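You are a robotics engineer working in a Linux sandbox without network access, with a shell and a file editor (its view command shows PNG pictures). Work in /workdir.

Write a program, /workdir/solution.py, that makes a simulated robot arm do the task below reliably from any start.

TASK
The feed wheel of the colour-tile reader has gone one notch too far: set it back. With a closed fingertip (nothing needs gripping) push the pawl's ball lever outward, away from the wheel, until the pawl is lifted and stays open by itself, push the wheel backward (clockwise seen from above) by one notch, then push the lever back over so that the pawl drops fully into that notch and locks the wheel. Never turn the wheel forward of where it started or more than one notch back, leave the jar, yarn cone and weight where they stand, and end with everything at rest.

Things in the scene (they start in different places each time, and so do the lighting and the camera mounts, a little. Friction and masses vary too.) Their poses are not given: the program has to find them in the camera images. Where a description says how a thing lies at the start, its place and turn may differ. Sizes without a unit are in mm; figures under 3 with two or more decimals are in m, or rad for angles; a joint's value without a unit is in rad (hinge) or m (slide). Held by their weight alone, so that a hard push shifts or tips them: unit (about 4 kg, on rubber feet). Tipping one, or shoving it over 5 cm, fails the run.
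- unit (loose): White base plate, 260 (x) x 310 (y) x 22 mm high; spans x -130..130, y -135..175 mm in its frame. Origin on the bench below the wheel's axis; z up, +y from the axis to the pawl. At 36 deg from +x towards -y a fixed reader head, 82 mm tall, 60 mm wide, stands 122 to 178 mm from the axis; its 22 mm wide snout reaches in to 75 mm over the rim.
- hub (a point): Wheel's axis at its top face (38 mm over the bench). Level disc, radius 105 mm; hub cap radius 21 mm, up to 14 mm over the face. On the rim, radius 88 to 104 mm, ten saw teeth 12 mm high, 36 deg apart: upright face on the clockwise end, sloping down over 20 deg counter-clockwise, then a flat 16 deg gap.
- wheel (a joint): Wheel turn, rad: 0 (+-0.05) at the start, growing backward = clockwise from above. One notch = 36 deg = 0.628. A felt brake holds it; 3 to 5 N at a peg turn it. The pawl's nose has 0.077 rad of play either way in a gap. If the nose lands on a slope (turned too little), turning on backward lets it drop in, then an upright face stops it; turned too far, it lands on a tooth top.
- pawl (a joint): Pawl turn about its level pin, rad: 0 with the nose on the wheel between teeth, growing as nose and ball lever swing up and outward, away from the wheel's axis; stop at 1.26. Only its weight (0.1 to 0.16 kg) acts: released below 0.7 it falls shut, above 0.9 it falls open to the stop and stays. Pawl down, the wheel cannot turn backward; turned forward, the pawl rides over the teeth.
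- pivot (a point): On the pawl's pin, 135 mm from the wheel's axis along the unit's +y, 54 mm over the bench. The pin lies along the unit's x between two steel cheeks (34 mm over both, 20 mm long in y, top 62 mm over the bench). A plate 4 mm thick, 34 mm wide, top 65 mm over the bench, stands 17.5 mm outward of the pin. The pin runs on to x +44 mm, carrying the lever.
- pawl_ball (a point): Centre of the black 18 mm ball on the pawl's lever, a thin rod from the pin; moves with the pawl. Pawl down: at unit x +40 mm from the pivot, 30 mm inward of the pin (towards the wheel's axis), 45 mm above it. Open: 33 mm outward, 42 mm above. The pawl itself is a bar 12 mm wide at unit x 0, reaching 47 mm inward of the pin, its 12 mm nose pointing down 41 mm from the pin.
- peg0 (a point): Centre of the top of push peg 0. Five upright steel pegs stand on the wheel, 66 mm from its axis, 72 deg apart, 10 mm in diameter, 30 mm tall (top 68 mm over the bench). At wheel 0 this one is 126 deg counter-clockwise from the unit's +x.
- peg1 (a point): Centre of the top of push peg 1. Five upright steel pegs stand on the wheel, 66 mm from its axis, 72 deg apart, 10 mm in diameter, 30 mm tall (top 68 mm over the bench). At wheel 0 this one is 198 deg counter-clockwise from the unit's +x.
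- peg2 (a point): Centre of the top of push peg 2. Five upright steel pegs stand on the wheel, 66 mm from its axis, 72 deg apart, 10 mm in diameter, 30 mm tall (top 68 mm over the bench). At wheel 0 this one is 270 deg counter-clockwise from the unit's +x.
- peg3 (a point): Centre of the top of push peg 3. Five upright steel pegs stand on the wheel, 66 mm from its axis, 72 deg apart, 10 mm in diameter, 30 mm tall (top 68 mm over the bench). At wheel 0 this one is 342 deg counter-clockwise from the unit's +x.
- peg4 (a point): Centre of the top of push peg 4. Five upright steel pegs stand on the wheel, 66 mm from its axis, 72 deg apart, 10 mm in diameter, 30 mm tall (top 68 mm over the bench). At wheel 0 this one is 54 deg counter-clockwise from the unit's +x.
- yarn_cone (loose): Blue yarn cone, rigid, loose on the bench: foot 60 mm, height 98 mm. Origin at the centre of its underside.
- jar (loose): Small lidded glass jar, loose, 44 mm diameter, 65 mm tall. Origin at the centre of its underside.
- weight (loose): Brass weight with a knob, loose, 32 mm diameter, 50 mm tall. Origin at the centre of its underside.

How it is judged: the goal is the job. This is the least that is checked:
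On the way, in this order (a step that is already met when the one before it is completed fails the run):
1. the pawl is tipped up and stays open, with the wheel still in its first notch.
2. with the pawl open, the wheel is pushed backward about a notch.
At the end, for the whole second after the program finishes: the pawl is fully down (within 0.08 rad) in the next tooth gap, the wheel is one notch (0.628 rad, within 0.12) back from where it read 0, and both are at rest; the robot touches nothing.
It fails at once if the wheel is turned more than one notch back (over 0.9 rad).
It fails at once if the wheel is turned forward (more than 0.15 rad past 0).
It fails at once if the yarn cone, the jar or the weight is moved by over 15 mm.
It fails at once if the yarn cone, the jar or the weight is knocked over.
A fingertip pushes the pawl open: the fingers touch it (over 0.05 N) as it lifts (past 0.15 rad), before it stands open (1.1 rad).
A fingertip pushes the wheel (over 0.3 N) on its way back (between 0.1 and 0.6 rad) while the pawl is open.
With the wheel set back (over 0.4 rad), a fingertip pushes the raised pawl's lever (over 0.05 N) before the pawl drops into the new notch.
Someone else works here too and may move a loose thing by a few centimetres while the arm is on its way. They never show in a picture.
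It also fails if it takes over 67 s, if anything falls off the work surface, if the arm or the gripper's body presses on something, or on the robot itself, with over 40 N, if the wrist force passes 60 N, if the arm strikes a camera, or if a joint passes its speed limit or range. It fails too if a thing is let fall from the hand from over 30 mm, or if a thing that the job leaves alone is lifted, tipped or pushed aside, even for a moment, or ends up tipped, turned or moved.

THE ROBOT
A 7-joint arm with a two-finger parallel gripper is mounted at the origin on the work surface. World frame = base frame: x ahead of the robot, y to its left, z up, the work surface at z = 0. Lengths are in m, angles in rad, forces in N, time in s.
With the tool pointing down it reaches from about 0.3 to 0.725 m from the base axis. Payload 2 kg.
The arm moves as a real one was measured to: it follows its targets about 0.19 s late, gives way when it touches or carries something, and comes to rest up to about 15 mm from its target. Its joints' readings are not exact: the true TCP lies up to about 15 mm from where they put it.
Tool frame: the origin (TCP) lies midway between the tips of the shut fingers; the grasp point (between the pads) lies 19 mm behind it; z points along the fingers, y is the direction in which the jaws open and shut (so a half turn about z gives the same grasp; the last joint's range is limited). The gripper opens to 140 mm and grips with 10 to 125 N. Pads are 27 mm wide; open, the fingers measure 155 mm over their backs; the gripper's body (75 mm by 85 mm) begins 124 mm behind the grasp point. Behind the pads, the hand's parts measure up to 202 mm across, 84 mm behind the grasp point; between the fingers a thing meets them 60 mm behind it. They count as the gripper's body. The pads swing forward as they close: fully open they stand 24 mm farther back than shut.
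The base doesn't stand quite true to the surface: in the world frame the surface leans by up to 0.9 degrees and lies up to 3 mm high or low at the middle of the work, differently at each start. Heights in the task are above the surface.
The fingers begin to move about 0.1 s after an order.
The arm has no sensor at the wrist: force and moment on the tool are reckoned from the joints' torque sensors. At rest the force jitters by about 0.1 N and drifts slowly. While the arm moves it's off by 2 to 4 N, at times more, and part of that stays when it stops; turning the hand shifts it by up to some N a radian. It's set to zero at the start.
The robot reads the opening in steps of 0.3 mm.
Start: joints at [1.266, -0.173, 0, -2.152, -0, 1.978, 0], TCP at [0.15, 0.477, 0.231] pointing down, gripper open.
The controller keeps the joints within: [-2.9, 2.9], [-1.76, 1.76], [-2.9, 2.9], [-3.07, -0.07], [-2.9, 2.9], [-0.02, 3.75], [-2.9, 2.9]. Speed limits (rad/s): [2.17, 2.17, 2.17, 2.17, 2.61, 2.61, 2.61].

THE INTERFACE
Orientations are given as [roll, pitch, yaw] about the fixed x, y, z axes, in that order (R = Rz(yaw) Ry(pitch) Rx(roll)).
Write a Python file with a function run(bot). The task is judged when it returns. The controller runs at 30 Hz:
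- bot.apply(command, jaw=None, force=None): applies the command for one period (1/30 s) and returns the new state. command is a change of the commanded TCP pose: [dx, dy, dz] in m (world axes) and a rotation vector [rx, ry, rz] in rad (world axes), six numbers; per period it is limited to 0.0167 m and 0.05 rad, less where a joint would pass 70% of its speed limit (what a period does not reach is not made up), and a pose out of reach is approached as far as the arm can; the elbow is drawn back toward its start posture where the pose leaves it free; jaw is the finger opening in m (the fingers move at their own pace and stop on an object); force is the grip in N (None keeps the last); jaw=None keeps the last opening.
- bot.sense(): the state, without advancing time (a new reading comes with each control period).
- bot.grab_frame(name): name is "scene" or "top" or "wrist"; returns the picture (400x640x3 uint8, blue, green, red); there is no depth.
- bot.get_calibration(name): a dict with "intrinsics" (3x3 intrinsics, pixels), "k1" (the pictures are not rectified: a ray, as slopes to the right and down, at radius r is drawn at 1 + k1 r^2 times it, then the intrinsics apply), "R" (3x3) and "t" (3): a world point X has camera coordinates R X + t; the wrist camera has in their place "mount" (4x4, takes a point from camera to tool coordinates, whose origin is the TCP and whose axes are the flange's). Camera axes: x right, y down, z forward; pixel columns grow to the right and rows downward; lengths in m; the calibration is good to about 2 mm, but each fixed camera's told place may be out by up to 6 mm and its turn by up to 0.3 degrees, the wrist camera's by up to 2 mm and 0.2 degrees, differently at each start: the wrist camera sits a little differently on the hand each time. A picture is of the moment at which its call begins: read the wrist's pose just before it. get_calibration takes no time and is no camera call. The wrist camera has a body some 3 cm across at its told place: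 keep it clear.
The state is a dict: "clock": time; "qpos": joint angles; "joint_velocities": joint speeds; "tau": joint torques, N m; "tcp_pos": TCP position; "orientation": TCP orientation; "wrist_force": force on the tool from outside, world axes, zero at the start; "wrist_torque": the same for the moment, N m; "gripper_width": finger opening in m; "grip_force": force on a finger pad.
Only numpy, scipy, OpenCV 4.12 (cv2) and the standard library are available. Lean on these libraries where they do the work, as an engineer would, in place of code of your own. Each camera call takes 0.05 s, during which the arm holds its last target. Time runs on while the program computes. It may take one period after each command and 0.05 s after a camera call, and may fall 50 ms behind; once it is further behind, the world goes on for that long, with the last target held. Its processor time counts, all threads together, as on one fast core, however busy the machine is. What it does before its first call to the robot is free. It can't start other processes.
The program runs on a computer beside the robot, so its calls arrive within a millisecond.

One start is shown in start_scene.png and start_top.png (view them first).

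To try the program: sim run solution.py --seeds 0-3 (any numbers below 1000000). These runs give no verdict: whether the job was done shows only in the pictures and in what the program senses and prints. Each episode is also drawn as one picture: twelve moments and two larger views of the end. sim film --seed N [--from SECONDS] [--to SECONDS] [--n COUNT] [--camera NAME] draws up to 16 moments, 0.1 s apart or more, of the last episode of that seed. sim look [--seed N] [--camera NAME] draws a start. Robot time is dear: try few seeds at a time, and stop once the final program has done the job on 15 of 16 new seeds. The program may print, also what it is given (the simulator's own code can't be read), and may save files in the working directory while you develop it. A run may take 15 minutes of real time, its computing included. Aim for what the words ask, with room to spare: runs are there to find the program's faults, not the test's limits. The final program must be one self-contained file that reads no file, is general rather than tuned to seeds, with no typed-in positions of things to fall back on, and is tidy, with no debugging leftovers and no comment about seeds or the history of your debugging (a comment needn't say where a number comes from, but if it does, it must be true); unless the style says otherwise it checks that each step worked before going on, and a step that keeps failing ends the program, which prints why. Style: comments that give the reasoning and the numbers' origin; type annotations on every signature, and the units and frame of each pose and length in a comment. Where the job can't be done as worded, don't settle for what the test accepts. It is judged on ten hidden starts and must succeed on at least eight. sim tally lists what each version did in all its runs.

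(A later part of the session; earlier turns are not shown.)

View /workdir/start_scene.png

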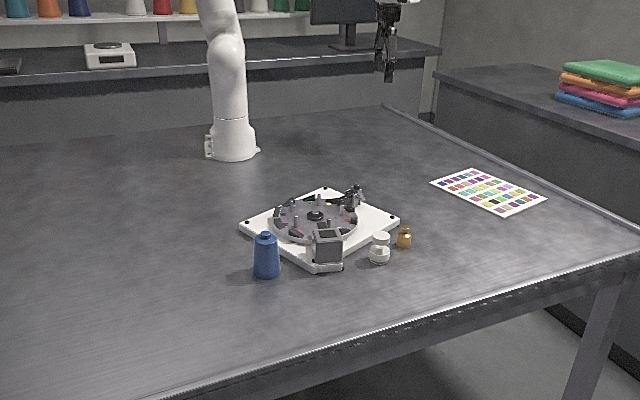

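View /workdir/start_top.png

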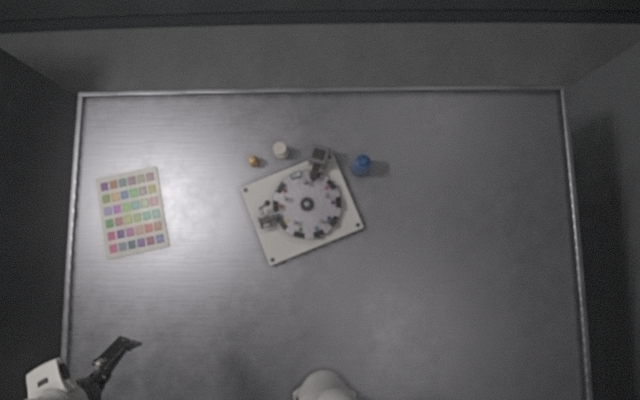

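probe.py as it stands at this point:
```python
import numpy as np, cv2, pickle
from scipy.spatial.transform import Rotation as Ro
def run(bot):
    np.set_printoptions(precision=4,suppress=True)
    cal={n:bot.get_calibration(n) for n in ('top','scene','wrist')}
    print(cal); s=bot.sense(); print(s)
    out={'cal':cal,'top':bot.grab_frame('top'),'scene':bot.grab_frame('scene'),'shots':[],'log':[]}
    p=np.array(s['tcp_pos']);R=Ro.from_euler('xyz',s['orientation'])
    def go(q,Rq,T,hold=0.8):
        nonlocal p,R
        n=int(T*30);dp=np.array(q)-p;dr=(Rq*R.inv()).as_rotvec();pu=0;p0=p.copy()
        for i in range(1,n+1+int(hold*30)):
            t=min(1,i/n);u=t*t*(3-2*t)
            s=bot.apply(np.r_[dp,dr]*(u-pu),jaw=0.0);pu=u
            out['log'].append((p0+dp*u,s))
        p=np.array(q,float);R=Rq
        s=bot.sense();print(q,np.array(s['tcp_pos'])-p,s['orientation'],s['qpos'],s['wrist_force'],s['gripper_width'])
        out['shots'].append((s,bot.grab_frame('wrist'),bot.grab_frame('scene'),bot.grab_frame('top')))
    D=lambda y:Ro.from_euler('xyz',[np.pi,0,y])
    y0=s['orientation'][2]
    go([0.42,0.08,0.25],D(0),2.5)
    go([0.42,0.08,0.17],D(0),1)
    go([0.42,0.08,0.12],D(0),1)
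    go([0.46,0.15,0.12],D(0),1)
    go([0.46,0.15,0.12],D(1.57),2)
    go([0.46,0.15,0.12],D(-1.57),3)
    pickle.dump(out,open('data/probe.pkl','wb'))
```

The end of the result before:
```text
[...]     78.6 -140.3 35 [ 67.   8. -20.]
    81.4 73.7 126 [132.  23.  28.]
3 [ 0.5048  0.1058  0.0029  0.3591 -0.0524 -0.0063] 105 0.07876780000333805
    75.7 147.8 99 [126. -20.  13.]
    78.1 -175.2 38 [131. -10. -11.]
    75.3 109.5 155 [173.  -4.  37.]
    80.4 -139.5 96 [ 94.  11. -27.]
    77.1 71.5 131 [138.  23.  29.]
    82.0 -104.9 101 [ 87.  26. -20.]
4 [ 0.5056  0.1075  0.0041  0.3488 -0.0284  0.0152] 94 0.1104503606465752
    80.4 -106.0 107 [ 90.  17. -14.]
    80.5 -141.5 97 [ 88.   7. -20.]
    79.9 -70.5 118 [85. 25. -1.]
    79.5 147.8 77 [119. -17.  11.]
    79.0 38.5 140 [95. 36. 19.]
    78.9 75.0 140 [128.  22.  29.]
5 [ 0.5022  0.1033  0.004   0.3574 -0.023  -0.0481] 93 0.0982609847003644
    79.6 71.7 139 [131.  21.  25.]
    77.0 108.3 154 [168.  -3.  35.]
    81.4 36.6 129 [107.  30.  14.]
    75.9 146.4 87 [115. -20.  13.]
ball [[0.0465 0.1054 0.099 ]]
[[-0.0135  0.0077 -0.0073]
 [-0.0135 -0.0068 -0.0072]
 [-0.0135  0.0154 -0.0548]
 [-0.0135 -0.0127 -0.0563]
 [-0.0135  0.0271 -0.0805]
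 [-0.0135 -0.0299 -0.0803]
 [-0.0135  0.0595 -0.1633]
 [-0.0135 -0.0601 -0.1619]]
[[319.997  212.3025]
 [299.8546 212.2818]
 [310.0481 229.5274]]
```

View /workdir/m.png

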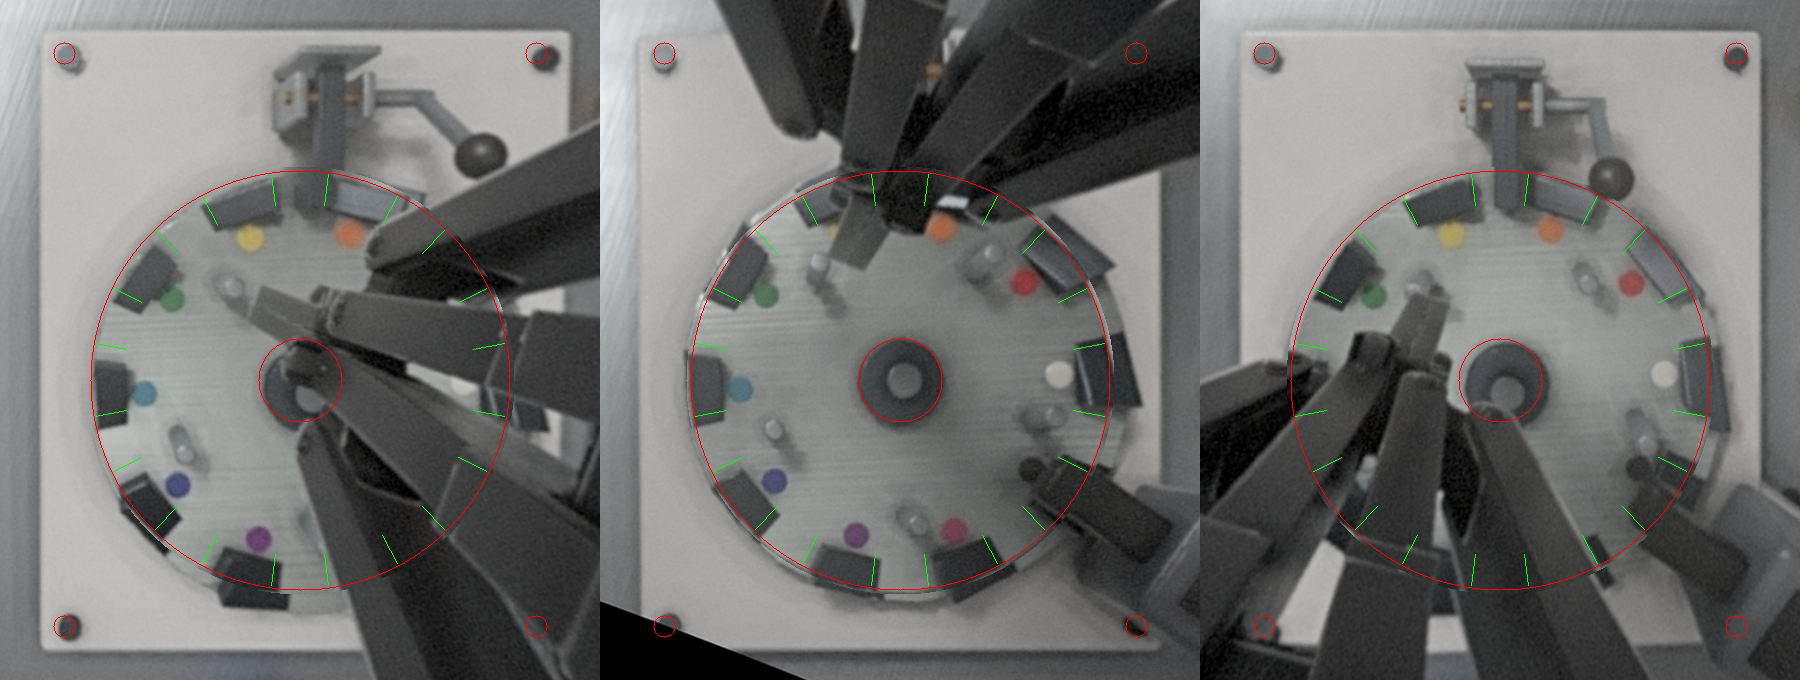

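```bash
cd /workdir; cat > ba.py <<'E'
exec(open('meas.py').read().split('outs=[]')[0])
X0=[[ 0.5073,0.0978,0.003,0.348,-0.0221,-0.0051],[ 0.5053,0.1015,0.0032,0.3529,-0.0249,-0.0093],[ 0.5043,0.1029,0.003,0.3569,0.0002,-0.0061],[ 0.5048,0.1058,0.0029,0.3591,-0.0524,-0.0063],[ 0.5056,0.1075,0.0041,0.3488,-0.0284,0.0152],[ 0.5022,0.1033,0.004,0.3574,-0.023,-0.0481]]
obs=[]
for i,(s,im,_,_) in enumerate(d['shots']):
    Twc=T(Ro.from_euler('xyz',s['orientation']).as_matrix(),s['tcp_pos'])@M
    f=lambda x,Twc=Twc:np.linalg.inv(Twc)@T(Ro.from_euler('xyz',[x[4],x[5],x[3]]).as_matrix(),x[:3])
    x=np.array(X0[i]);g=cv2.GaussianBlur(im.mean(2),(0,0),.7)
    P=[];N=[]
    for k in range(4):
        a,b=C[k],C[(k+1)%4];t=np.linspace(.04,.96,40)[:,None];P+=list(np.c_[a+(b-a)*t,np.full(40,.022)]);e=(b-a)/np.linalg.norm(b-a);N+=[[e[1],-e[0],0]]*40
    P=np.array(P);N=np.array(N);rng=5
    u=proj(f(x),P);tg=proj(f(x),P+np.cross([0,0,1],N)*1e-3)-u;tg/=np.linalg.norm(tg,axis=1)[:,None];n=np.c_[tg[:,1],-tg[:,0]]
    n*=np.sign(((proj(f(x),P+N*1e-3)-u)*n).sum(1))[:,None]
    o=np.arange(-rng,rng+.01,.1);q=u[:,None]+n[:,None]*o[:,None]
    pr=map_coordinates(g,[q[...,1],q[...,0]],order=3);gr=-np.gradient(pr,axis=1)*10
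    j=gr.argmax(1);ok=(gr.max(1)>4)&(u[:,1]<235+np.abs(u[:,0]-305)*.45)&(u[:,1]>3);m=u+n*o[j][:,None]
    lab=cv2.cvtColor(im,cv2.COLOR_BGR2LAB).astype(float);ch=np.hypot(lab[...,1]-128,lab[...,2]-128)
    nn,L,st,ce=cv2.connectedComponentsWithStats((ch>12).astype('u1'));Tuc=np.linalg.inv(f(x));td=[]
    for k in range(1,nn):
        p=back(Tuc,ce[k],.0385)[0];rr=np.hypot(*p[:2])
        if st[k,4]>(45 if i<2 else 75) and .06<rr<.09: td.append([*ce[k],np.round(np.arctan2(p[1],p[0])/.6283)*.62832])
    ball=[[422,263],[452.5,289],[475.5,314.5],[404.5,280.5],None,[378.2,129.6]][i]
    obs.append((f,P[ok],N[ok],n[ok],m[ok],np.array(td),ball))
K0=K.copy();k10=k1
def res(v,free,verbose=False):
    global K,k1
    G=dict(zip(names,g0));G.update(zip(free,v[36:]));r=[]
    K=K0.copy();K[0,0]*=G['f'];K[1,1]*=G['f'];k1=G['k1'];K[:2,2]+=[G['cx'],G['cy']]
    for i,(f,P,N,n,m,td,ball) in enumerate(obs):
        x=v[6*i:6*i+6];Tc=f(x)
        e=((proj(Tc,P-N*G['ins']+[0,0,G['ez']])-m)*n).sum(1)*.6
        a=td[:,2]+G['ph'];t=(proj(Tc,np.c_[G['r']*np.cos(a),G['r']*np.sin(a),np.full(len(a),G['tz'])])-td[:,:2]).ravel()
        b=(proj(Tc,np.array([[G['bx'],G['by'],G['bz']]]))[0]-ball)*.5 if ball else np.zeros(0)
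        r+=[e,t,b,x[4:]*20]
        if verbose:print(x,np.median(abs(e)).round(2),np.sqrt((t**2).mean()).round(2),b*2)
    return np.concatenate(r)
names=['ins','ez','r','ph','tz','f','k1','cx','cy','bx','by','bz'];g0=[0,0,.079,.03,.0385,1,k1,0,0,.04,.105,.099]
for free in (['r','ph'],['ins','r','ph'],['ins','r','ph','tz'],['ins','r','ph','tz','ez'],['ins','r','ph','tz','f','k1','bx','by','bz']):
    v=np.r_[np.ravel(X0),[g0[names.index(k)] for k in free]]
    r=least_squares(res,v,args=(free,),loss='cauchy',f_scale=.4,x_scale='jac');print(dict(zip(free,r.x[36:].round(4).tolist())),r.cost);res(r.x,free,True)
E
python3 ba.py
```

```text
{'r': 0.0793, 'ph': 0.0376} 12.859379090600731
[ 0.5074  0.0979  0.0031  0.3473 -0.0236 -0.0046] 0.05 0.84 [-0.3888 -1.7348]
[ 0.5053  0.1015  0.0033  0.3523 -0.0262 -0.0091] 0.06 1.12 [-1.6643 -2.1581]
[ 0.504   0.104   0.0036  0.3547 -0.0257 -0.0107] 0.07 1.4 [-1.4972 -1.7994]
[ 0.5056  0.1043  0.0044  0.3569 -0.0138 -0.0047] 0.1 0.63 [-2.7433 -0.5378]
[ 0.5055  0.1072  0.0037  0.3504 -0.0249  0.0089] 0.08 0.64 []
[ 0.5041  0.1041  0.0026  0.3627 -0.0105  0.0016] 0.1 0.68 [-0.2882  1.6379]
{'ins': 0.0022, 'r': 0.0781, 'ph': 0.0322} 11.981937279633541
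[ 0.5049  0.0972  0.0095  0.347  -0.0192 -0.006 ] 0.05 0.84 [ 0.5309 -1.2153]
[ 0.5029  0.1009  0.0088  0.3517 -0.0264 -0.0121] 0.06 1.12 [-0.037  -1.8032]
[ 0.5016  0.1033  0.0082  0.3545 -0.0234 -0.0113] 0.08 1.23 [ 0.2112 -1.0474]
[ 0.5036  0.1047  0.0088  0.3569 -0.0164 -0.0056] 0.09 0.84 [-0.65   -0.5377]
[ 0.5046  0.1066  0.0091  0.3503 -0.0243  0.0102] 0.09 0.86 []
[ 0.5034  0.1053  0.008   0.362  -0.0123 -0.0052] 0.1 0.21 [-0.5662  0.24  ]
{'ins': 0.0007, 'r': 0.0781, 'ph': 0.0377, 'tz': 0.0424} 9.331770533488772
[ 0.5066  0.0977  0.005   0.3472 -0.0233 -0.0053] 0.05 0.16 [-0.0367 -1.6542]
[ 0.5046  0.1012  0.0049  0.3524 -0.0244 -0.0087] 0.06 0.16 [-1.3327 -1.8906]
[ 0.5032  0.1037  0.0049  0.3551 -0.0235 -0.0095] 0.06 0.29 [-1.1744 -1.501 ]
[ 0.5048  0.1048  0.0054  0.357  -0.0236 -0.0085] 0.07 0.15 [-1.1475 -1.9999]
[ 0.5051  0.1067  0.0045  0.3518 -0.0234 -0.0024] 0.15 0.56 []
[ 0.5037  0.1046  0.0047  0.3606 -0.0193 -0.0014] 0.1 0.21 [-0.8278  0.0644]
{'ins': 0.0001, 'r': 0.0784, 'ph': 0.0378, 'tz': 0.0386, 'ez': -0.0039} 8.467454696046703
[ 0.5072  0.0979  0.0071  0.3476 -0.0214 -0.0037] 0.04 0.14 [ 0.4655 -0.3796]
[ 0.5051  0.1014  0.0073  0.3527 -0.0235 -0.0078] 0.06 0.12 [-0.3487 -0.1726]
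[ 0.5038  0.104   0.0074  0.3556 -0.0226 -0.0086] 0.07 0.26 [0.229  0.7623]
[ 0.5052  0.1048  0.0081  0.3571 -0.0235 -0.0088] 0.07 0.15 [-0.4504 -0.0464]
[ 0.5053  0.1069  0.007   0.3518 -0.0242 -0.0024] 0.14 0.59 []
[ 0.5038  0.1043  0.0072  0.3606 -0.0198 -0.0014] 0.11 0.15 [-0.154   0.4873]
{'ins': -0.0002, 'r': 0.0786, 'ph': 0.0379, 'tz': 0.0423, 'f': 1.0195, 'k1': -0.0725, 'bx': 0.0412, 'by': 0.1062, 'bz': 0.1017} 8.099432155670883
[ 0.5095  0.0978 -0.0061  0.3478 -0.0185 -0.0009] 0.04 0.15 [ 0.6455 -0.2875]
[ 0.507   0.1013 -0.0041  0.3531 -0.0202 -0.0062] 0.06 0.12 [-0.3859 -0.3099]
[ 0.5055  0.1039 -0.0027  0.3561 -0.0194 -0.0087] 0.07 0.27 [-0.0524  0.2794]
[ 0.5069  0.1045 -0.0019  0.3569 -0.0226 -0.0059] 0.08 0.15 [0.1919 0.0305]
[ 0.5057  0.1078 -0.0028  0.351  -0.0332 -0.0021] 0.1 0.63 []
[ 0.5041  0.1029 -0.0035  0.3618 -0.0108 -0.0053] 0.11 0.19 [0.1084 0.1269]
```

```bash
cd /workdir; cat > solution.py <<'E'
"""Set the colour-tile reader's feed wheel back by one notch.

The top camera finds the unit roughly. After that the wrist camera fits the unit's pose
and the wheel's turn before and after every push. The camera rides on the hand, so the
errors of the joint readings cancel, and a unit that somebody has shifted is found anew.

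Units: m, rad, s, N; px where it says so. A pose is a 4x4 matrix, and a_from_b takes
points from frame b to frame a. Frames:
  world   the robot's base frame, as the joint readings have it
  unit    origin on the bench under the wheel's axis, +y towards the pawl, z up
  tool    origin at the TCP, z along the fingers, y across the jaws
  camera  x right, y down, z forward
"""
from collections import deque
from dataclasses import dataclass
from typing import Any

import cv2
import numpy as np
from scipy import fft
from scipy.ndimage import gaussian_filter1d, map_coordinates
from scipy.optimize import least_squares
from scipy.spatial.transform import Rotation

Array = np.ndarray

# ---- The unit as the task describes it (m and rad, unit frame) ----
PLATE_CORNERS = np.array([[-0.130, -0.135], [0.130, -0.135], [0.130, 0.175], [-0.130, 0.175]])
NOTCH = np.radians(36)
NOSE_PLAY = 0.077                         # wheel turn either way with the nose in a gap
HUB_RADIUS = 0.021
TOOTH_RADII = (0.088, 0.104)
TOOTH_SPAN = np.radians(20)
TOOTH_MID_Z = 0.044                       # wheel face at 38 mm plus half a 12 mm tooth
READER_BEARING = np.radians(-36)
READER_RADII = (0.122, 0.178)
READER_HALF_WIDTH = 0.030
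READER_TOP_Z = 0.082
PEG_ORBIT = 0.066
PEG_RADIUS = 0.005
PEG_BEARING = np.radians(54)              # peg 4 at wheel 0
LEVER_ROOT = np.array([0.040, 0.135, 0.054])   # on the pawl's pin, abreast of the ball
LEVER_LENGTH = float(np.hypot(0.030, 0.045))   # pawl down: ball 30 mm inward, 45 mm up
LEVER_LEAN = float(np.arctan2(0.030, 0.045))   # ... which is this far inward of upright
BALL_RADIUS = 0.009
PAWL_STOP = 1.26

# ---- The unit and the hand as measured in wrist pictures ----
PLATE_EDGE_Z = 0.018                      # m, unit frame: height at which the outline fits
TILE_ORBIT = 0.0784                       # m from the axis; a tile lies by each tooth's middle
TILE_Z = 0.0386                           # m, unit frame
TILE_RADIUS = 0.0065                      # m
FINGER_HALF = 0.0075                      # m, half the shut fingertips' thickness (tool y)
# Half the shut hand's outline with a margin: (y, z), m, tool frame, on the side that
# faces the camera, which is half a 27 mm pad from the TCP.
HAND_OUTLINE = np.array([[0.012, 0.008], [0.013, -0.040], [0.020, -0.045], [0.020, -0.066],
                         [0.034, -0.070], [0.052, -0.120], [0.072, -0.160], [0.072, -0.175]])
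HAND_SIDE_X = -0.0135

# ---- The plan (m and rad, unit frame) ----
SURVEY_Z = 0.200       # first look: twice the height of the cone, the tallest thing about
HOVER_Z = 0.140        # 23 mm over the highest that the ball's top gets
PEG_PUSH_Z = 0.056     # 6 mm over the teeth, 12 mm down the peg
BALL_OVERLAP = 0.011   # the tip stays this far under the ball's centre, so it can't ride over
STAND_OFF = 0.009      # gap to the ball or peg on the way down; the camera's mount is good to 2 mm
OPEN_RELEASE = 1.05    # pawl turn: well past the 0.9 where it falls open, short of the stop
SHUT_RELEASE = 0.48    # well under the 0.7 where it falls shut, short of a tooth top (0.3)
PAWL_IS_OPEN = 1.10    # a free pawl seen over this can only be lying on its stop
PAWL_IS_DOWN = 0.06    # the task allows 0.08
WHEEL_TOLERANCE = 0.3 * NOSE_PLAY
WHEEL_STROKE = 0.22    # the tiles repeat every notch, so look again within half of one
# Peg 4 is clear of the reader and the pawl, and puts the camera over the hub. It is pushed
# along the chord of its arc, whose middle lies at this bearing.
CHORD_BEARING = PEG_BEARING - NOTCH / 2
ATTEMPTS = 3

# ---- The arm ----
PERIOD = 1 / 30        # s
LAG_PERIODS = 6        # the arm follows 0.19 s late
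GAIN_P = 0.25          # joint friction leaves the arm short of its target; a PI loop on the
GAIN_I = 2.5           # TCP reading makes that up. 1/s: gain x lag under 0.5 keeps it calm.
TRAVEL_SPEED = 0.22    # mean speeds, m/s
APPROACH_SPEED = 0.07
LEVER_SPEED = 0.035
WHEEL_SPEED = 0.02
TURN_SPEED = 0.6       # rad/s, mean; the peak stays under the controller's 1.5
FORCE_LIMIT = 15.0     # N: over the peg's 5 plus the reading's 4 of error, under what slides 4 kg
TIME_LIMIT = 62.0      # s: leaves time to back off within the 67 allowed


class StepFailed(Exception):
    """A step can't be done; the message says why."""


# ------------------------------------------------------------------ geometry

def make_pose(rotation: Rotation, origin: Array) -> Array:
    """Pose of a frame with this rotation and origin (m) in its parent frame."""
    pose = np.eye(4)
    pose[:3, :3] = rotation.as_matrix()
    pose[:3, 3] = origin
    return pose


def transform(pose: Array, points: Array) -> Array:
    """Points (..., 3; m) taken from the pose's own frame to its parent frame."""
    return points @ pose[:3, :3].T + pose[:3, 3]


def heading(bearing: Array | float) -> Array:
    """Level direction(s) at a bearing (rad, counter-clockwise from +x)."""
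    return np.stack([np.cos(bearing), np.sin(bearing), np.zeros_like(bearing)], axis=-1)


def up(height: float) -> Array:
    """Vertical vector of this length (m)."""
    return np.array([0.0, 0.0, height])


def ball_centre(pawl: Array | float) -> Array:
    """Centre(s) of the lever's ball (m, unit frame) at a pawl turn (rad)."""
    lean = np.asarray(pawl) - LEVER_LEAN
    return LEVER_ROOT + LEVER_LENGTH * np.stack([0 * lean, np.sin(lean), np.cos(lean)], axis=-1)


def polygon_edges(corners: Array, spacing: float) -> tuple[Array, Array]:
    """Points (m) along a level counter-clockwise polygon, and their outward normals."""
    points, normals = [], []
    for start, end in zip(corners, np.roll(corners, -1, axis=0)):
        length = np.linalg.norm(end - start)
        count = max(2, int(length / spacing))
        points.append(start + np.outer((np.arange(count) + 0.5) / count, end - start))
        normals.append(np.tile(np.cross(end - start, up(1.0)) / length, (count, 1)))
    return np.vstack(points), np.vstack(normals)


def plate_edges() -> tuple[Array, Array]:
    """The plate's outline (m, unit frame), less the corner that the reader head covers."""
    points, normals = polygon_edges(np.c_[PLATE_CORNERS, np.full(4, PLATE_EDGE_Z)], 0.007)
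    from_reader = points - np.mean(READER_RADII) * heading(READER_BEARING)
    clear = np.linalg.norm(from_reader[:, :2], axis=1) > 2.3 * READER_HALF_WIDTH
    return points[clear], normals[clear]


def wheel_edges(wheel: float) -> tuple[Array, Array]:
    """Outlines of the hub cap and the teeth (m, unit frame) at a wheel turn (rad)."""
    ring = heading(np.linspace(0, 2 * np.pi, 32, endpoint=False))
    parts = [(HUB_RADIUS * ring, ring)]
    for middle in NOTCH * np.arange(10) - wheel:
        first, last = heading(middle - TOOTH_SPAN / 2), heading(middle + TOOTH_SPAN / 2)
        inner, outer = TOOTH_RADII
        parts.append(polygon_edges(
            np.array([inner * first, outer * first, outer * last, inner * last]), 0.007))
    return np.vstack([p for p, _ in parts]) + up(TOOTH_MID_Z), np.vstack([n for _, n in parts])


def reader_edges() -> tuple[Array, Array]:
    """Outline of the reader head's top (m, unit frame)."""
    inner, outer = np.outer(READER_RADII, heading(READER_BEARING)) + up(READER_TOP_Z)
    side = READER_HALF_WIDTH * heading(READER_BEARING + np.pi / 2)
    return polygon_edges(np.array([inner - side, outer - side, outer + side, inner + side]), 0.007)


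# ------------------------------------------------------------------ vision

class Picture:
    """A camera frame together with the geometry it was taken with."""

    def __init__(self, image: Array, calibration: dict[str, Any], camera_from_world: Array) -> None:
        self.image = image
        # Edges are judged in log brightness, so that dim and bright light score alike.
        self.shade = np.log(cv2.GaussianBlur(image.mean(axis=2, dtype=np.float32), (0, 0), 0.8) + 8)
        self.intrinsics = np.asarray(calibration["intrinsics"])
        self.k1 = calibration["k1"]
        self.camera_from_world = camera_from_world
        self.clear = np.zeros(image.shape[:2], np.uint8)   # 1 where the scene can be seen
        self.clear[2:-2, 2:-2] = 1

    def project(self, world_from_frame: Array, points: Array) -> Array:
        """Pixels (column, row) of points (..., 3; m) given in some frame."""
        rays = transform(self.camera_from_world @ world_from_frame, points)
        # Slopes are clipped far outside the picture, where the lens model would fold back in.
        slopes = np.clip(rays[..., :2] / np.maximum(rays[..., 2:], 1e-3), -1.5, 1.5)
        slopes = slopes * (1 + self.k1 * np.sum(slopes ** 2, axis=-1, keepdims=True))
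        return slopes @ self.intrinsics[:2, :2].T + self.intrinsics[:2, 2]

    def hide_hand(self, world_from_tool: Array) -> None:
        """Mark the shut hand's pixels as showing nothing of the scene."""
        outline = np.vstack([HAND_OUTLINE, HAND_OUTLINE[::-1] * [-1, 1]])
        pixels = self.project(world_from_tool, np.c_[np.full(len(outline), HAND_SIDE_X), outline])
        cv2.fillPoly(self.clear, [np.round(pixels).astype(np.int32)], 0)

    def is_clear(self, pixels: Array) -> Array:
        """Which pixels (..., 2) are inside the picture and off the hand."""
        return map_coordinates(self.clear, [pixels[..., 1], pixels[..., 0]], order=0) > 0

    def shade_at(self, pixels: Array) -> Array:
        """Log brightness at pixels (..., 2)."""
        return map_coordinates(self.shade, [pixels[..., 1], pixels[..., 0]], order=1, mode="nearest")

    def plan_view(self, world_from_frame: Array, axis: Array, height: float) -> Array:
        """Pixels of a square grid (axis: its x and y values, m) at a height (m) in a frame."""
        x, y = np.meshgrid(axis, axis)
        grid = np.stack([x, y, np.full_like(x, height)], axis=-1)
        return self.project(world_from_frame, grid).astype(np.float32)


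def search_unit(picture: Picture, world_from_guess: Array, reach: float, yaws: Array,
                wheel: float) -> tuple[Array, float]:
    """Best world_from_unit within reach (m) of a guess, over yaws (rad), and its score (0..1).

    Edge directions are correlated with the unit's outlines, each in a plan view at its own
    height. Directions are squared as complex numbers, which drops their sign: in glare the
    bench is brighter than the white plate.
    """
    cell = 0.004                                            # m, about a pixel of the top camera
    size = fft.next_fast_len(int(2 * (reach + 0.22) / cell))   # the unit reaches 0.22 m from its axis
    axis = (np.arange(size) - size // 2) * cell
    layers = []
    for (points, normals), weight in ((plate_edges(), 0.45), (wheel_edges(wheel), 0.45),
                                      (reader_edges(), 0.10)):
        pixels = picture.plan_view(world_from_guess, axis, points[0, 2])
        plan = cv2.GaussianBlur(picture.shade_at(pixels), (0, 0), 0.7)
        along_y, along_x = np.gradient(plan)
        slope = along_x + 1j * along_y
        field = slope ** 2 / (np.abs(slope) ** 2 + 0.025 ** 2)   # fainter than 2.5 % a cell fades out
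        field *= cv2.erode(picture.is_clear(pixels).astype(np.uint8), np.ones((3, 3), np.uint8))
        layers.append((fft.fft2(field), points[:, 0] + 1j * points[:, 1],
                       (normals[:, 0] + 1j * normals[:, 1]) ** 2 * weight / len(points)))

    in_reach = np.hypot(*np.meshgrid(axis, axis)) <= reach
    best_score, best_pose = -np.inf, np.eye(4)
    for yaw in yaws:
        spectrum = np.zeros((size, size), np.complex64)
        for field_spectrum, places, directions in layers:
            cells = np.round(places * np.exp(1j * yaw) / cell)
            template = np.zeros((size, size), np.complex64)
            np.add.at(template, (cells.imag.astype(int), cells.real.astype(int)),
                      directions * np.exp(2j * yaw))
            spectrum += field_spectrum * np.conj(fft.fft2(template))
        scores = fft.ifft2(spectrum).real * in_reach
        row, column = np.unravel_index(np.argmax(scores), scores.shape)
        if scores[row, column] > best_score:
            best_score = float(scores[row, column])
            best_pose = make_pose(Rotation.from_euler("z", yaw), np.array([axis[column], axis[row], 0]))
    return world_from_guess @ best_pose, best_score


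def find_tiles(picture: Picture, world_from_unit: Array) -> tuple[Array, Array]:
    """Pixels and bearings (rad, unit frame) of the coloured tiles that are seen whole."""
    cell = 0.001                                            # m, about a pixel of the wrist camera
    axis = np.arange(-0.1, 0.1, cell)
    pixels = picture.plan_view(world_from_unit, axis, TILE_Z)
    radius = np.hypot(*np.meshgrid(axis, axis))
    on_wheel = picture.is_clear(pixels) & (radius < 0.1)
    if not on_wheel.any():
        return np.zeros((0, 2)), np.zeros(0)
    plan = cv2.remap(picture.image, pixels, None, cv2.INTER_LINEAR).astype(np.float32) / 255
    hue = cv2.GaussianBlur(cv2.cvtColor(plan, cv2.COLOR_BGR2Lab)[..., 1:], (0, 0), 1.0)
    # Colour against the grey wheel's own tint; the palest tile stands out by about 15.
    colour = np.linalg.norm(hue - np.median(hue[on_wheel], axis=0), axis=-1) * on_wheel
    count, labels = cv2.connectedComponents((colour > 6).astype(np.uint8))
    centres = []
    for label in range(1, count):
        blob = colour * (labels == label)
        rows, columns = np.nonzero(blob > blob.max() / 2)
        centre = np.array([axis[columns].mean(), axis[rows].mean(), TILE_Z])
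        fill = len(rows) * cell ** 2 / (np.pi * TILE_RADIUS ** 2)
        if 0.75 < fill < 1.35 and abs(np.hypot(*centre[:2]) - TILE_ORBIT) < 0.012:
            centres.append(centre)
    found = np.reshape(centres, (-1, 3))
    return picture.project(world_from_unit, found), np.arctan2(found[:, 1], found[:, 0])


def find_plate_edge(picture: Picture, world_from_unit: Array,
                    span: float) -> tuple[Array, Array, Array]:
    """Look span (px) either side of the plate's expected outline for the real one.

    Returns the outline points found (m, unit frame), their pixels and their normals in
    the picture.
    """
    points, normals = plate_edges()
    pixels = picture.project(world_from_unit, points)
    along = picture.project(world_from_unit, points + 0.001 * np.cross(up(1.0), normals)) - pixels
    outward = along[:, ::-1] * [-1, 1] / (np.linalg.norm(along, axis=1, keepdims=True) + 1e-9)
    step = 0.25                                             # px
    offsets = np.arange(-span, span + step, step)
    scans = pixels[:, None] + outward[:, None] * offsets[:, None]
    # Three scans side by side average the noise away. Linear brightness puts the steepest
    # slope in the middle of a blurred edge.
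    sideways = outward[:, None, ::-1] * [-1, 1]
    profile = np.mean([np.exp(picture.shade_at(scans + k * sideways)) for k in (-2, 0, 2)], axis=0)
    slope = np.abs(gaussian_filter1d(profile, 2, axis=1, order=1, mode="nearest")) / step
    # The plate is plain and the bench has shadows, so take the first strong edge from inside.
    strong = slope > np.maximum(0.4 * slope.max(axis=1, keepdims=True), 2.5)
    peaks = strong[:, 1:-1] & (slope[:, 1:-1] >= slope[:, :-2]) & (slope[:, 1:-1] > slope[:, 2:])
    found = peaks.any(axis=1) & picture.is_clear(scans).all(axis=1)
    edge = scans[np.arange(len(points)), peaks.argmax(axis=1) + 1]
    return points[found], edge[found], outward[found]


def fit_unit(picture: Picture, world_from_guess: Array, wheel: float) -> tuple[Array, float] | None:
    """Refine world_from_unit and the wheel's turn (rad); None if the picture doesn't bear them out.

    The guessed turn must be within half a notch, as one tile stands for another.
    """
    def posed(state: Array) -> Array:
        """world_from_unit for a state: shift (m), rotation vector and wheel turn (rad)."""
        return world_from_guess @ make_pose(Rotation.from_rotvec(state[3:6]), state[:3])

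    def misfits(state: Array) -> tuple[Array, Array]:
        """Misfits (px) across the plate's outline and at the tiles."""
        pose = posed(state)
        tiles = TILE_ORBIT * heading(tile_slots - state[6]) + up(TILE_Z)
        return (np.sum((picture.project(pose, points) - edge) * outward, axis=1),
                picture.project(pose, tiles) - tile_pixels)

    def residuals(state: Array) -> Array:
        """A tile counts as two edge points; bench and joints tilt the unit by a degree or two."""
        at_edge, at_tiles = misfits(state)
        return np.r_[0.5 * at_edge, at_tiles.ravel(), 15 * posed(state)[2, :2]]

    state = np.r_[np.zeros(6), wheel]
    for span, outlier in ((12.0, 2.0), (6.0, 0.8), (3.5, 0.35)):   # px, narrowing as the fit closes in
        points, edge, outward = find_plate_edge(picture, posed(state), span)
        tile_pixels, bearings = find_tiles(picture, posed(state))
        if len(bearings) < 2 or len(points) < 20:
            return None
        phase = np.angle(np.mean(np.exp(2j * np.pi * (bearings + wheel) / NOTCH)))
        state[6] = wheel - phase * NOTCH / (2 * np.pi)
        tile_slots = np.round((bearings + state[6]) / NOTCH) * NOTCH
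        state = least_squares(residuals, state, loss="cauchy", f_scale=outlier, x_scale="jac",
                              ftol=1e-4, max_nfev=25).x

    at_edge, at_tiles = misfits(state)
    edges_met = np.sum(np.abs(at_edge) < 1.0)
    tiles_met = np.sum(np.linalg.norm(at_tiles, axis=1) < 1.2)
    if edges_met < max(25, 0.6 * len(at_edge)) or tiles_met < 3:
        return None
    return posed(state), float(state[6])


def find_pawl(picture: Picture, world_from_unit: Array) -> float | None:
    """The pawl's turn (rad), from where on its arc the black ball shows; None if nowhere."""
    turns = np.arange(-0.15, PAWL_STOP + 0.15, 0.005)
    centres = ball_centre(turns)
    sight = centres - np.linalg.inv(picture.camera_from_world @ world_from_unit)[:3, 3]
    across = np.cross(sight, [1.0, 0.0, 0.0])
    basis = np.stack([across, np.cross(sight, across)], axis=1)
    basis /= np.linalg.norm(basis, axis=2, keepdims=True)
    ring = heading(np.linspace(0, 2 * np.pi, 32, endpoint=False))[:, :2] @ basis
    inside, outside = (picture.project(world_from_unit, centres[:, None] + radius * ring)
                       for radius in (BALL_RADIUS - 0.0015, BALL_RADIUS + 0.0015))
    # Saturating the contrast asks for an edge all round, which a dark tooth's side can't give.
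    contrast = np.tanh((picture.shade_at(outside) - picture.shade_at(inside)) / 0.3)
    scores = np.mean(contrast * picture.is_clear(outside), axis=1)
    if scores.max() < 0.45:
        return None
    best = int(np.argmax(scores))
    near_top = (scores > 0.9 * scores[best]) & (np.abs(turns - turns[best]) < 0.1)
    return float(turns[near_top].mean())


# ------------------------------------------------------------------ the arm

class Arm:
    """Guarded moves of the shut hand, and pictures."""

    def __init__(self, bot: Any) -> None:
        self.bot = bot

    def pose(self) -> Array:
        """world_from_tool as the joints read now."""
        state = self.bot.sense()
        return make_pose(Rotation.from_euler("xyz", state["orientation"]), state["tcp_pos"])

    def picture(self, name: str) -> Picture:
        """A new picture from the wrist camera or a fixed one."""
        calibration = self.bot.get_calibration(name)
        world_from_tool = self.pose()
        image = self.bot.grab_frame(name)
        if name != "wrist":
            return Picture(image, calibration,
                           make_pose(Rotation.from_matrix(calibration["R"]), calibration["t"]))
        picture = Picture(image, calibration, np.linalg.inv(world_from_tool @ calibration["mount"]))
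        picture.hide_hand(world_from_tool)
        return picture

    def hold(self, duration: float) -> None:
        """Keep the target where it is for a time (s)."""
        for _ in range(round(duration / PERIOD)):
            self.bot.apply(np.zeros(6), jaw=0.0)

    def move(self, path: Array, speed: float, tolerance: float, rotation: Rotation | None = None,
             force_limit: float = FORCE_LIMIT) -> bool:
        """Take the TCP through path (n x 3; m, world) at a mean speed (m/s) and come to rest.

        The hand turns to rotation (world) on the way. Waits a little for the TCP to come
        within tolerance (m) of the end. False if a force over force_limit (N) stopped it.
        """
        start = self.pose()
        corners = np.vstack([start[:3, 3], path])
        distances = np.r_[0, np.cumsum(np.linalg.norm(np.diff(corners, axis=0), axis=1))]
        turn = np.zeros(3)
        if rotation is not None:
            turn = (rotation * Rotation.from_matrix(start[:3, :3]).inv()).as_rotvec()
        steps = round(max(distances[-1] / speed, np.linalg.norm(turn) / TURN_SPEED, 0.4) / PERIOD)

        state = self.bot.sense()
        resting_force = np.array(state["wrist_force"])
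        targets = deque([corners[0]] * LAG_PERIODS, maxlen=LAG_PERIODS)
        recent = deque([corners[0]] * 4, maxlen=4)
        done, last_error = 0.0, np.zeros(3)
        for step in range(1, steps + LAG_PERIODS + round(1.0 / PERIOD)):
            share = (1 - np.cos(np.pi * min(step / steps, 1.0))) / 2
            target = np.array([np.interp(share * distances[-1], distances, axis) for axis in corners.T])
            error = targets[0] - recent[-1]                 # against where the late arm should be
            shift = target - targets[-1] + GAIN_P * (error - last_error) + GAIN_I * PERIOD * error
            state = self.bot.apply(np.r_[shift, turn * (share - done)], jaw=0.0)
            targets.append(target)
            recent.append(np.array(state["tcp_pos"]))
            done, last_error = share, error
            if np.linalg.norm(state["wrist_force"] - resting_force) > force_limit:
                self.take_back(targets[-1] - recent[-1])
                return False
            at_rest = np.linalg.norm(recent[-1] - recent[0]) < 0.0004   # under 4 mm/s
            if step > steps + LAG_PERIODS and at_rest and np.linalg.norm(error) < tolerance:
                break
        return True

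    def take_back(self, lead: Array) -> None:
        """Withdraw the target's lead (m, world) over a blocked arm, so that it stops pressing."""
        for _ in range(3):
            self.bot.apply(np.r_[-lead / 3, np.zeros(3)], jaw=0.0)
        self.hold(0.3)


# ------------------------------------------------------------------ the job

@dataclass
class Job:
    """The three pushes, and what was last seen of the unit."""

    arm: Arm
    world_from_unit: Array
    wheel: float = 0.0             # rad, growing backward
    pawl: float | None = None      # rad; None while the ball is hidden

    def tip(self) -> Array:
        """The TCP (m, unit frame)."""
        return transform(np.linalg.inv(self.world_from_unit), self.arm.pose()[:3, 3])

    def move(self, path: Array, speed: float, tolerance: float, yaw: float | None = None) -> bool:
        """Arm.move for a path (m) and the upright hand's yaw (rad) in the unit frame."""
        if self.arm.bot.sense()["clock"] > TIME_LIMIT:
            raise StepFailed("time is running out")
        rotation = None
        if yaw is not None:
            rotation = (Rotation.from_matrix(self.world_from_unit[:3, :3])
                        * Rotation.from_euler("xyz", [np.pi, 0, yaw]))
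        return self.arm.move(transform(self.world_from_unit, path), speed, tolerance, rotation)

    def travel(self, goal: Array, yaw: float, tolerance: float) -> None:
        """Move through free air to goal (m) and yaw (rad), unit frame."""
        if not self.move(goal, TRAVEL_SPEED, tolerance, yaw):
            raise StepFailed("the hand met something above the unit")

    def look(self, expected_wheel: float | None = None) -> None:
        """Measure the unit's pose, the wheel and the pawl with the wrist camera."""
        wheel = self.wheel if expected_wheel is None else expected_wheel
        # Allow for the unit having been shifted (m) and turned (rad), more widely each try.
        for reach, twist in ((0.07, 0.16), (0.10, 0.4), (0.15, 0.8)):
            picture = self.arm.picture("wrist")
            guess, _ = search_unit(picture, self.world_from_unit, reach,
                                   np.arange(-twist, twist + 0.01, 0.04), wheel)
            fit = fit_unit(picture, guess, wheel)
            if fit is not None:
                self.world_from_unit, self.wheel = fit
                self.pawl = find_pawl(picture, self.world_from_unit)
                return
        raise StepFailed("the wrist camera can't make out the unit")

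    def rise(self) -> None:
        """Lift the fingertip straight up to the hovering height."""
        if not self.move(np.r_[self.tip()[:2], HOVER_Z], TRAVEL_SPEED / 2, 0.01):
            raise StepFailed("the fingertip caught on something on its way up")

    def touch_down(self, spot: Array, yaw: float) -> None:
        """Bring the fingertip down from above to spot (m) at yaw (rad), unit frame."""
        above = np.r_[spot[:2], HOVER_Z]
        for _ in range(ATTEMPTS + 1):
            self.travel(above, yaw, 0.004)
            self.look()
            if np.linalg.norm(self.tip() - above) > STAND_OFF:
                continue                                    # the unit has been moved: line up again
            # The last of the sideways error is gone half-way down.
            if self.move(np.array([(above + spot) / 2, spot]), APPROACH_SPEED, 0.0015):
                self.look()
                if np.linalg.norm(self.tip() - spot) < STAND_OFF / 2:
                    return
            self.rise()
        raise StepFailed("the fingertip can't be set down beside what it is to push")

    def inspect(self) -> float:
        """Look from above with the ball clear of the fingers; returns the pawl's turn (rad)."""
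        for offset in ([0.02, -0.03], [0.04, 0.0], [0.03, 0.06]):   # m from the shut ball, unit frame
            self.travel(np.r_[ball_centre(0.0)[:2] + offset, HOVER_Z], 0.0, 0.01)
            self.look()
            if self.pawl is not None:
                return self.pawl
        raise StepFailed("the pawl's ball can't be seen")

    def swing_lever(self, start: float, release: float) -> None:
        """Push the ball with the flat of the fingertip from one pawl turn to another (rad)."""
        behind = np.array([0.0, -np.sign(release - start), 0.0])
        # Rising and sinking with the ball keeps friction from jamming the lever.
        path = (ball_centre(np.linspace(start, release, 12)) - up(BALL_OVERLAP)
                + (BALL_RADIUS + FINGER_HALF) * behind)
        self.touch_down(path[0] + STAND_OFF * behind, 0.0)
        if not self.move(path, LEVER_SPEED, 0.003):
            print("the lever resisted")
        self.rise()

    def open_pawl(self) -> None:
        """Tip the pawl over until it lies open by itself."""
        pawl = self.inspect() if self.pawl is None else self.pawl
        for _ in range(ATTEMPTS):
            self.swing_lever(pawl, OPEN_RELEASE)
            pawl = self.inspect()
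            self.report("lever pushed outward")
            if pawl > PAWL_IS_OPEN:
                return
        raise StepFailed("the pawl does not stay open")

    def push_peg(self) -> None:
        """Push the peg until the wheel stands one notch back, in strokes with a look after each."""
        sense = float(np.sign(NOTCH - self.wheel))          # +1 backward; -1 takes back an overshoot
        forward = heading(CHORD_BEARING - np.pi / 2)
        lane = PEG_ORBIT * np.cos(NOTCH / 2) * heading(CHORD_BEARING) + up(PEG_PUSH_Z)

        def touching(wheel: float) -> float:
            """How far (m) along the chord the TCP is when it touches the peg at a turn (rad)."""
            return PEG_ORBIT * np.sin(wheel - NOTCH / 2) - sense * (PEG_RADIUS + FINGER_HALF)

        self.touch_down(lane + (touching(self.wheel) - sense * STAND_OFF) * forward, CHORD_BEARING)
        slack = 0.0    # m: how far the real contact is from the drawn one, learnt stroke by stroke
        for _ in range(8):
            left = sense * (NOTCH - self.wheel)
            if left < WHEEL_TOLERANCE:
                break
            # A long stroke stops short of the notch, so that only a short one can overshoot.
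            goal = self.wheel + sense * min(WHEEL_STROKE, left if left < 0.1 else left - 0.05)
            free = self.move(lane + (touching(goal) + slack) * forward, WHEEL_SPEED, 0.001)
            self.look((self.wheel + goal) / 2)
            offset = self.tip() - lane - touching(self.wheel) * forward
            if not free or np.linalg.norm(offset) > STAND_OFF:
                print("the wheel resisted, or the fingertip lost the peg")
                break
            slack = float(offset @ forward)
        # Leave the peg before rising, so as not to drag the wheel.
        self.move(self.tip() - sense * STAND_OFF * forward, APPROACH_SPEED, 0.003)
        self.rise()
        self.look()

    def set_wheel(self) -> None:
        """Bring the next gap under the pawl's nose."""
        for _ in range(ATTEMPTS):
            self.push_peg()
            self.report("wheel pushed")
            if abs(self.wheel - NOTCH) < 2 * WHEEL_TOLERANCE:
                return
            if self.wheel < NOTCH / 2 and self.inspect() < PAWL_IS_OPEN:
                self.open_pawl()                            # it has fallen shut and blocks the wheel
        raise StepFailed("the wheel can't be set one notch back")

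    def shut_pawl(self) -> None:
        """Tip the pawl back, and see that it lies fully down in the new notch."""
        pawl = PAWL_STOP
        for _ in range(ATTEMPTS):
            if pawl > SHUT_RELEASE:
                self.swing_lever(pawl, SHUT_RELEASE)
            elif abs(self.wheel - NOTCH) > WHEEL_TOLERANCE:
                self.set_wheel()                            # the nose is on a tooth: centre the gap
            pawl = self.inspect()
            self.report("lever pushed back")
            if pawl < PAWL_IS_DOWN and abs(self.wheel - NOTCH) < NOSE_PLAY:
                return
        raise StepFailed("the pawl does not drop fully into the notch")

    def report(self, stage: str) -> None:
        """Print what the last look measured."""
        pawl = "hidden" if self.pawl is None else f"{self.pawl:.3f} rad"
        print(f"{self.arm.bot.sense()['clock']:4.1f} s  {stage}: wheel {self.wheel:.3f} rad, pawl {pawl}")


def locate_unit(arm: Arm) -> Array:
    """Rough world_from_unit from the top camera, at any yaw and anywhere ahead of the arm."""
    middle_of_reach = make_pose(Rotation.identity(), np.array([0.5, 0.0, 0.0]))   # m, world
    for _ in range(ATTEMPTS):
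        pose, score = search_unit(arm.picture("top"), middle_of_reach, 0.4,
                                  np.arange(-np.pi, np.pi, 0.05), 0.0)
        if score > 0.25:
            return pose
    raise StepFailed("the top camera can't find the unit")


def run(bot: Any) -> None:
    """Open the pawl, set the wheel back a notch, shut the pawl and come to rest above it."""
    arm = Arm(bot)
    try:
        job = Job(arm, locate_unit(arm))
        job.travel(np.array([0.06, 0.05, SURVEY_Z]), 0.0, 0.01)   # m, unit frame: camera over the hub
        job.look()
        job.report("unit found")
        job.open_pawl()
        job.set_wheel()
        job.shut_pawl()
        print("done: the wheel is one notch back and locked")
    except StepFailed as reason:
        print(f"stopped: {reason}")
        tip = arm.pose()[:3, 3]
        arm.move(np.r_[tip[:2], max(tip[2], SURVEY_Z)], TRAVEL_SPEED / 2, 0.01)
    arm.hold(0.5)
E
cat > viz.py <<'E'
import cv2,numpy as np,solution as S
from scipy.spatial.transform import Rotation as Ro
def pic(s,im,cal):
    W=S.make_pose(Ro.from_euler('xyz',s['orientation']),s['tcp_pos'])
    p=S.Picture(im,cal,np.linalg.inv(W@cal['mount']));p.hide_hand(W);return p
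def draw(p,U,w,pawl,z=2,txt=''):
    o=cv2.resize(p.image,None,fx=z,fy=z,interpolation=cv2.INTER_CUBIC)
    def pts(u,c,r=1):
        for q in np.reshape(u,(-1,2)): cv2.circle(o,tuple(np.round(((q+.5)*z-.5)*16).astype(int).tolist()),int(r*16),c,-1,cv2.LINE_AA,4)
    for c in cv2.findContours(p.clear,cv2.RETR_LIST,cv2.CHAIN_APPROX_SIMPLE)[0]: cv2.polylines(o,[c*z],True,(255,0,0))
    pts(p.project(U,S.plate_edges()[0]),(0,0,255))
    pts(p.project(U,S.reader_edges()[0]),(0,0,255))
    pts(p.project(U,S.TILE_ORBIT*S.heading(np.arange(10)*S.NOTCH-w)+S.up(S.TILE_Z)),(255,255,255))
    pts(p.project(U,.066*S.heading(S.PEG_BEARING+np.arange(5)*2*S.NOTCH-w)+S.up(.068)),(0,0,255))
    for r in(.088,.104):
        pts(p.project(U,r*S.heading(np.radians(98)+np.arange(10)*S.NOTCH-w)+S.up(.05)),(0,255,0))
        pts(p.project(U,r*S.heading(np.radians(118)+np.arange(10)*S.NOTCH-w)+S.up(.038)),(0,255,255))
    if pawl is not None: pts(p.project(U,S.ball_centre(pawl)),(0,255,0),2)
    cv2.putText(o,txt,(5,25),0,.8,(0,255,255),2)
    return o
E
cat > t1.py <<'E'
from viz import *
import pickle,time
np.set_printoptions(precision=4,suppress=True,linewidth=150)
d=pickle.load(open('data/probe.pkl','rb'));c=d['cal']['top']
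for f in ['start_top.png']+[f'pics/look_{i}.png' for i in (11,9,7,5,3,1)]:
    p=S.Picture(cv2.imread(f),c,S.make_pose(Ro.from_matrix(c['R']),c['t']));t=time.process_time()
    ys=np.arange(-np.pi,np.pi,.05);G=S.make_pose(Ro.identity(),np.array([.5,0,0]))
    U,sc=S.search_unit(p,G,.4,ys,0);t=time.process_time()-t;y=np.arctan2(U[1,0],U[0,0])
    print(f,U[:2,3],y,sc,S.search_unit(p,G,.4,ys[abs(ys-y)>.25],0)[1],t)
o=[]
for s,im,_,_ in d['shots']:
    t=time.process_time();p=pic(s,im,d['cal']['wrist']);g,sc=S.search_unit(p,U,.07,np.arange(-.16,.17,.04),0);t1=time.process_time()
    V,w=S.fit_unit(p,g,0);pw=S.find_pawl(p,V);print(sc,V[:3,3],Ro.from_matrix(V[:3,:3]).as_euler('xyz'),w,pw,len(S.find_tiles(p,V)[0]),t1-t,time.process_time()-t1)
    o.append(draw(p,V,w,pw,3))
cv2.imwrite('m.png',np.hstack([o[4][:900,300:1250],o[5][:900,550:1400]]))
E
python3 t1.py
```

View /workdir/m.png

```text
start_top.png [0.584 0.06 ] 0.35840734641019445 0.635049045085907 0.38881486654281616 2.067644344
pics/look_11.png [0.536 0.012] -0.3915926535898029 0.625912070274353 0.36246585845947266 2.684833815
pics/look_9.png [ 0.5   -0.008] -0.04159265358980413 0.6983429789543152 0.4027802348136902 2.3179311790000003
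pics/look_7.png [0.592 0.012] 0.008407346410195695 0.6569024324417114 0.4360140264034271 1.3468240300000005
pics/look_5.png [ 0.48 -0.2 ] 0.15840734641019516 0.7185341119766235 0.4373171925544739 1.4429202200000013
pics/look_3.png [0.632 0.028] -0.44159265358980276 0.6908584833145142 0.41423875093460083 1.2430092419999994
pics/look_1.png [0.492 0.12 ] 0.35840734641019445 0.6517418622970581 0.38324490189552307 1.382732445000002
0.4012698531150818 [0.5075 0.098  0.0065] [-0.023  -0.0039  0.3473] -0.03848928435557273 -0.0024999999999998634 5 0.09000428899999946 0.4494057439999999
0.3584756851196289 [0.5054 0.1015 0.0067] [-0.023  -0.007   0.3527] -0.038356544230471315 -0.004999999999999866 3 0.08620680800000002 0.2057030779999991
0.31918972730636597 [0.504  0.1042 0.0072] [-0.0256 -0.0084  0.355 ] -0.04326043382943998 -0.012499999999999872 3 0.06971794200000048 0.21568792200000075
0.39941540360450745 [0.5054 0.1047 0.0079] [-0.0234 -0.0095  0.3565] -0.037909048276187594 None 4 0.07518726099999995 0.20283676000000028
0.47346463799476624 [0.5054 0.1066 0.0063] [-0.0195 -0.0065  0.3483] -0.045858284980240374 None 6 0.07349241300000031 0.2078905639999995
0.38515669107437134 [0.5038 0.1042 0.0069] [-0.0206 -0.0044  0.3606] -0.03478682036077833 1.3877787807814457e-16 3 0.07354327299999852 0.19256506600000023
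```

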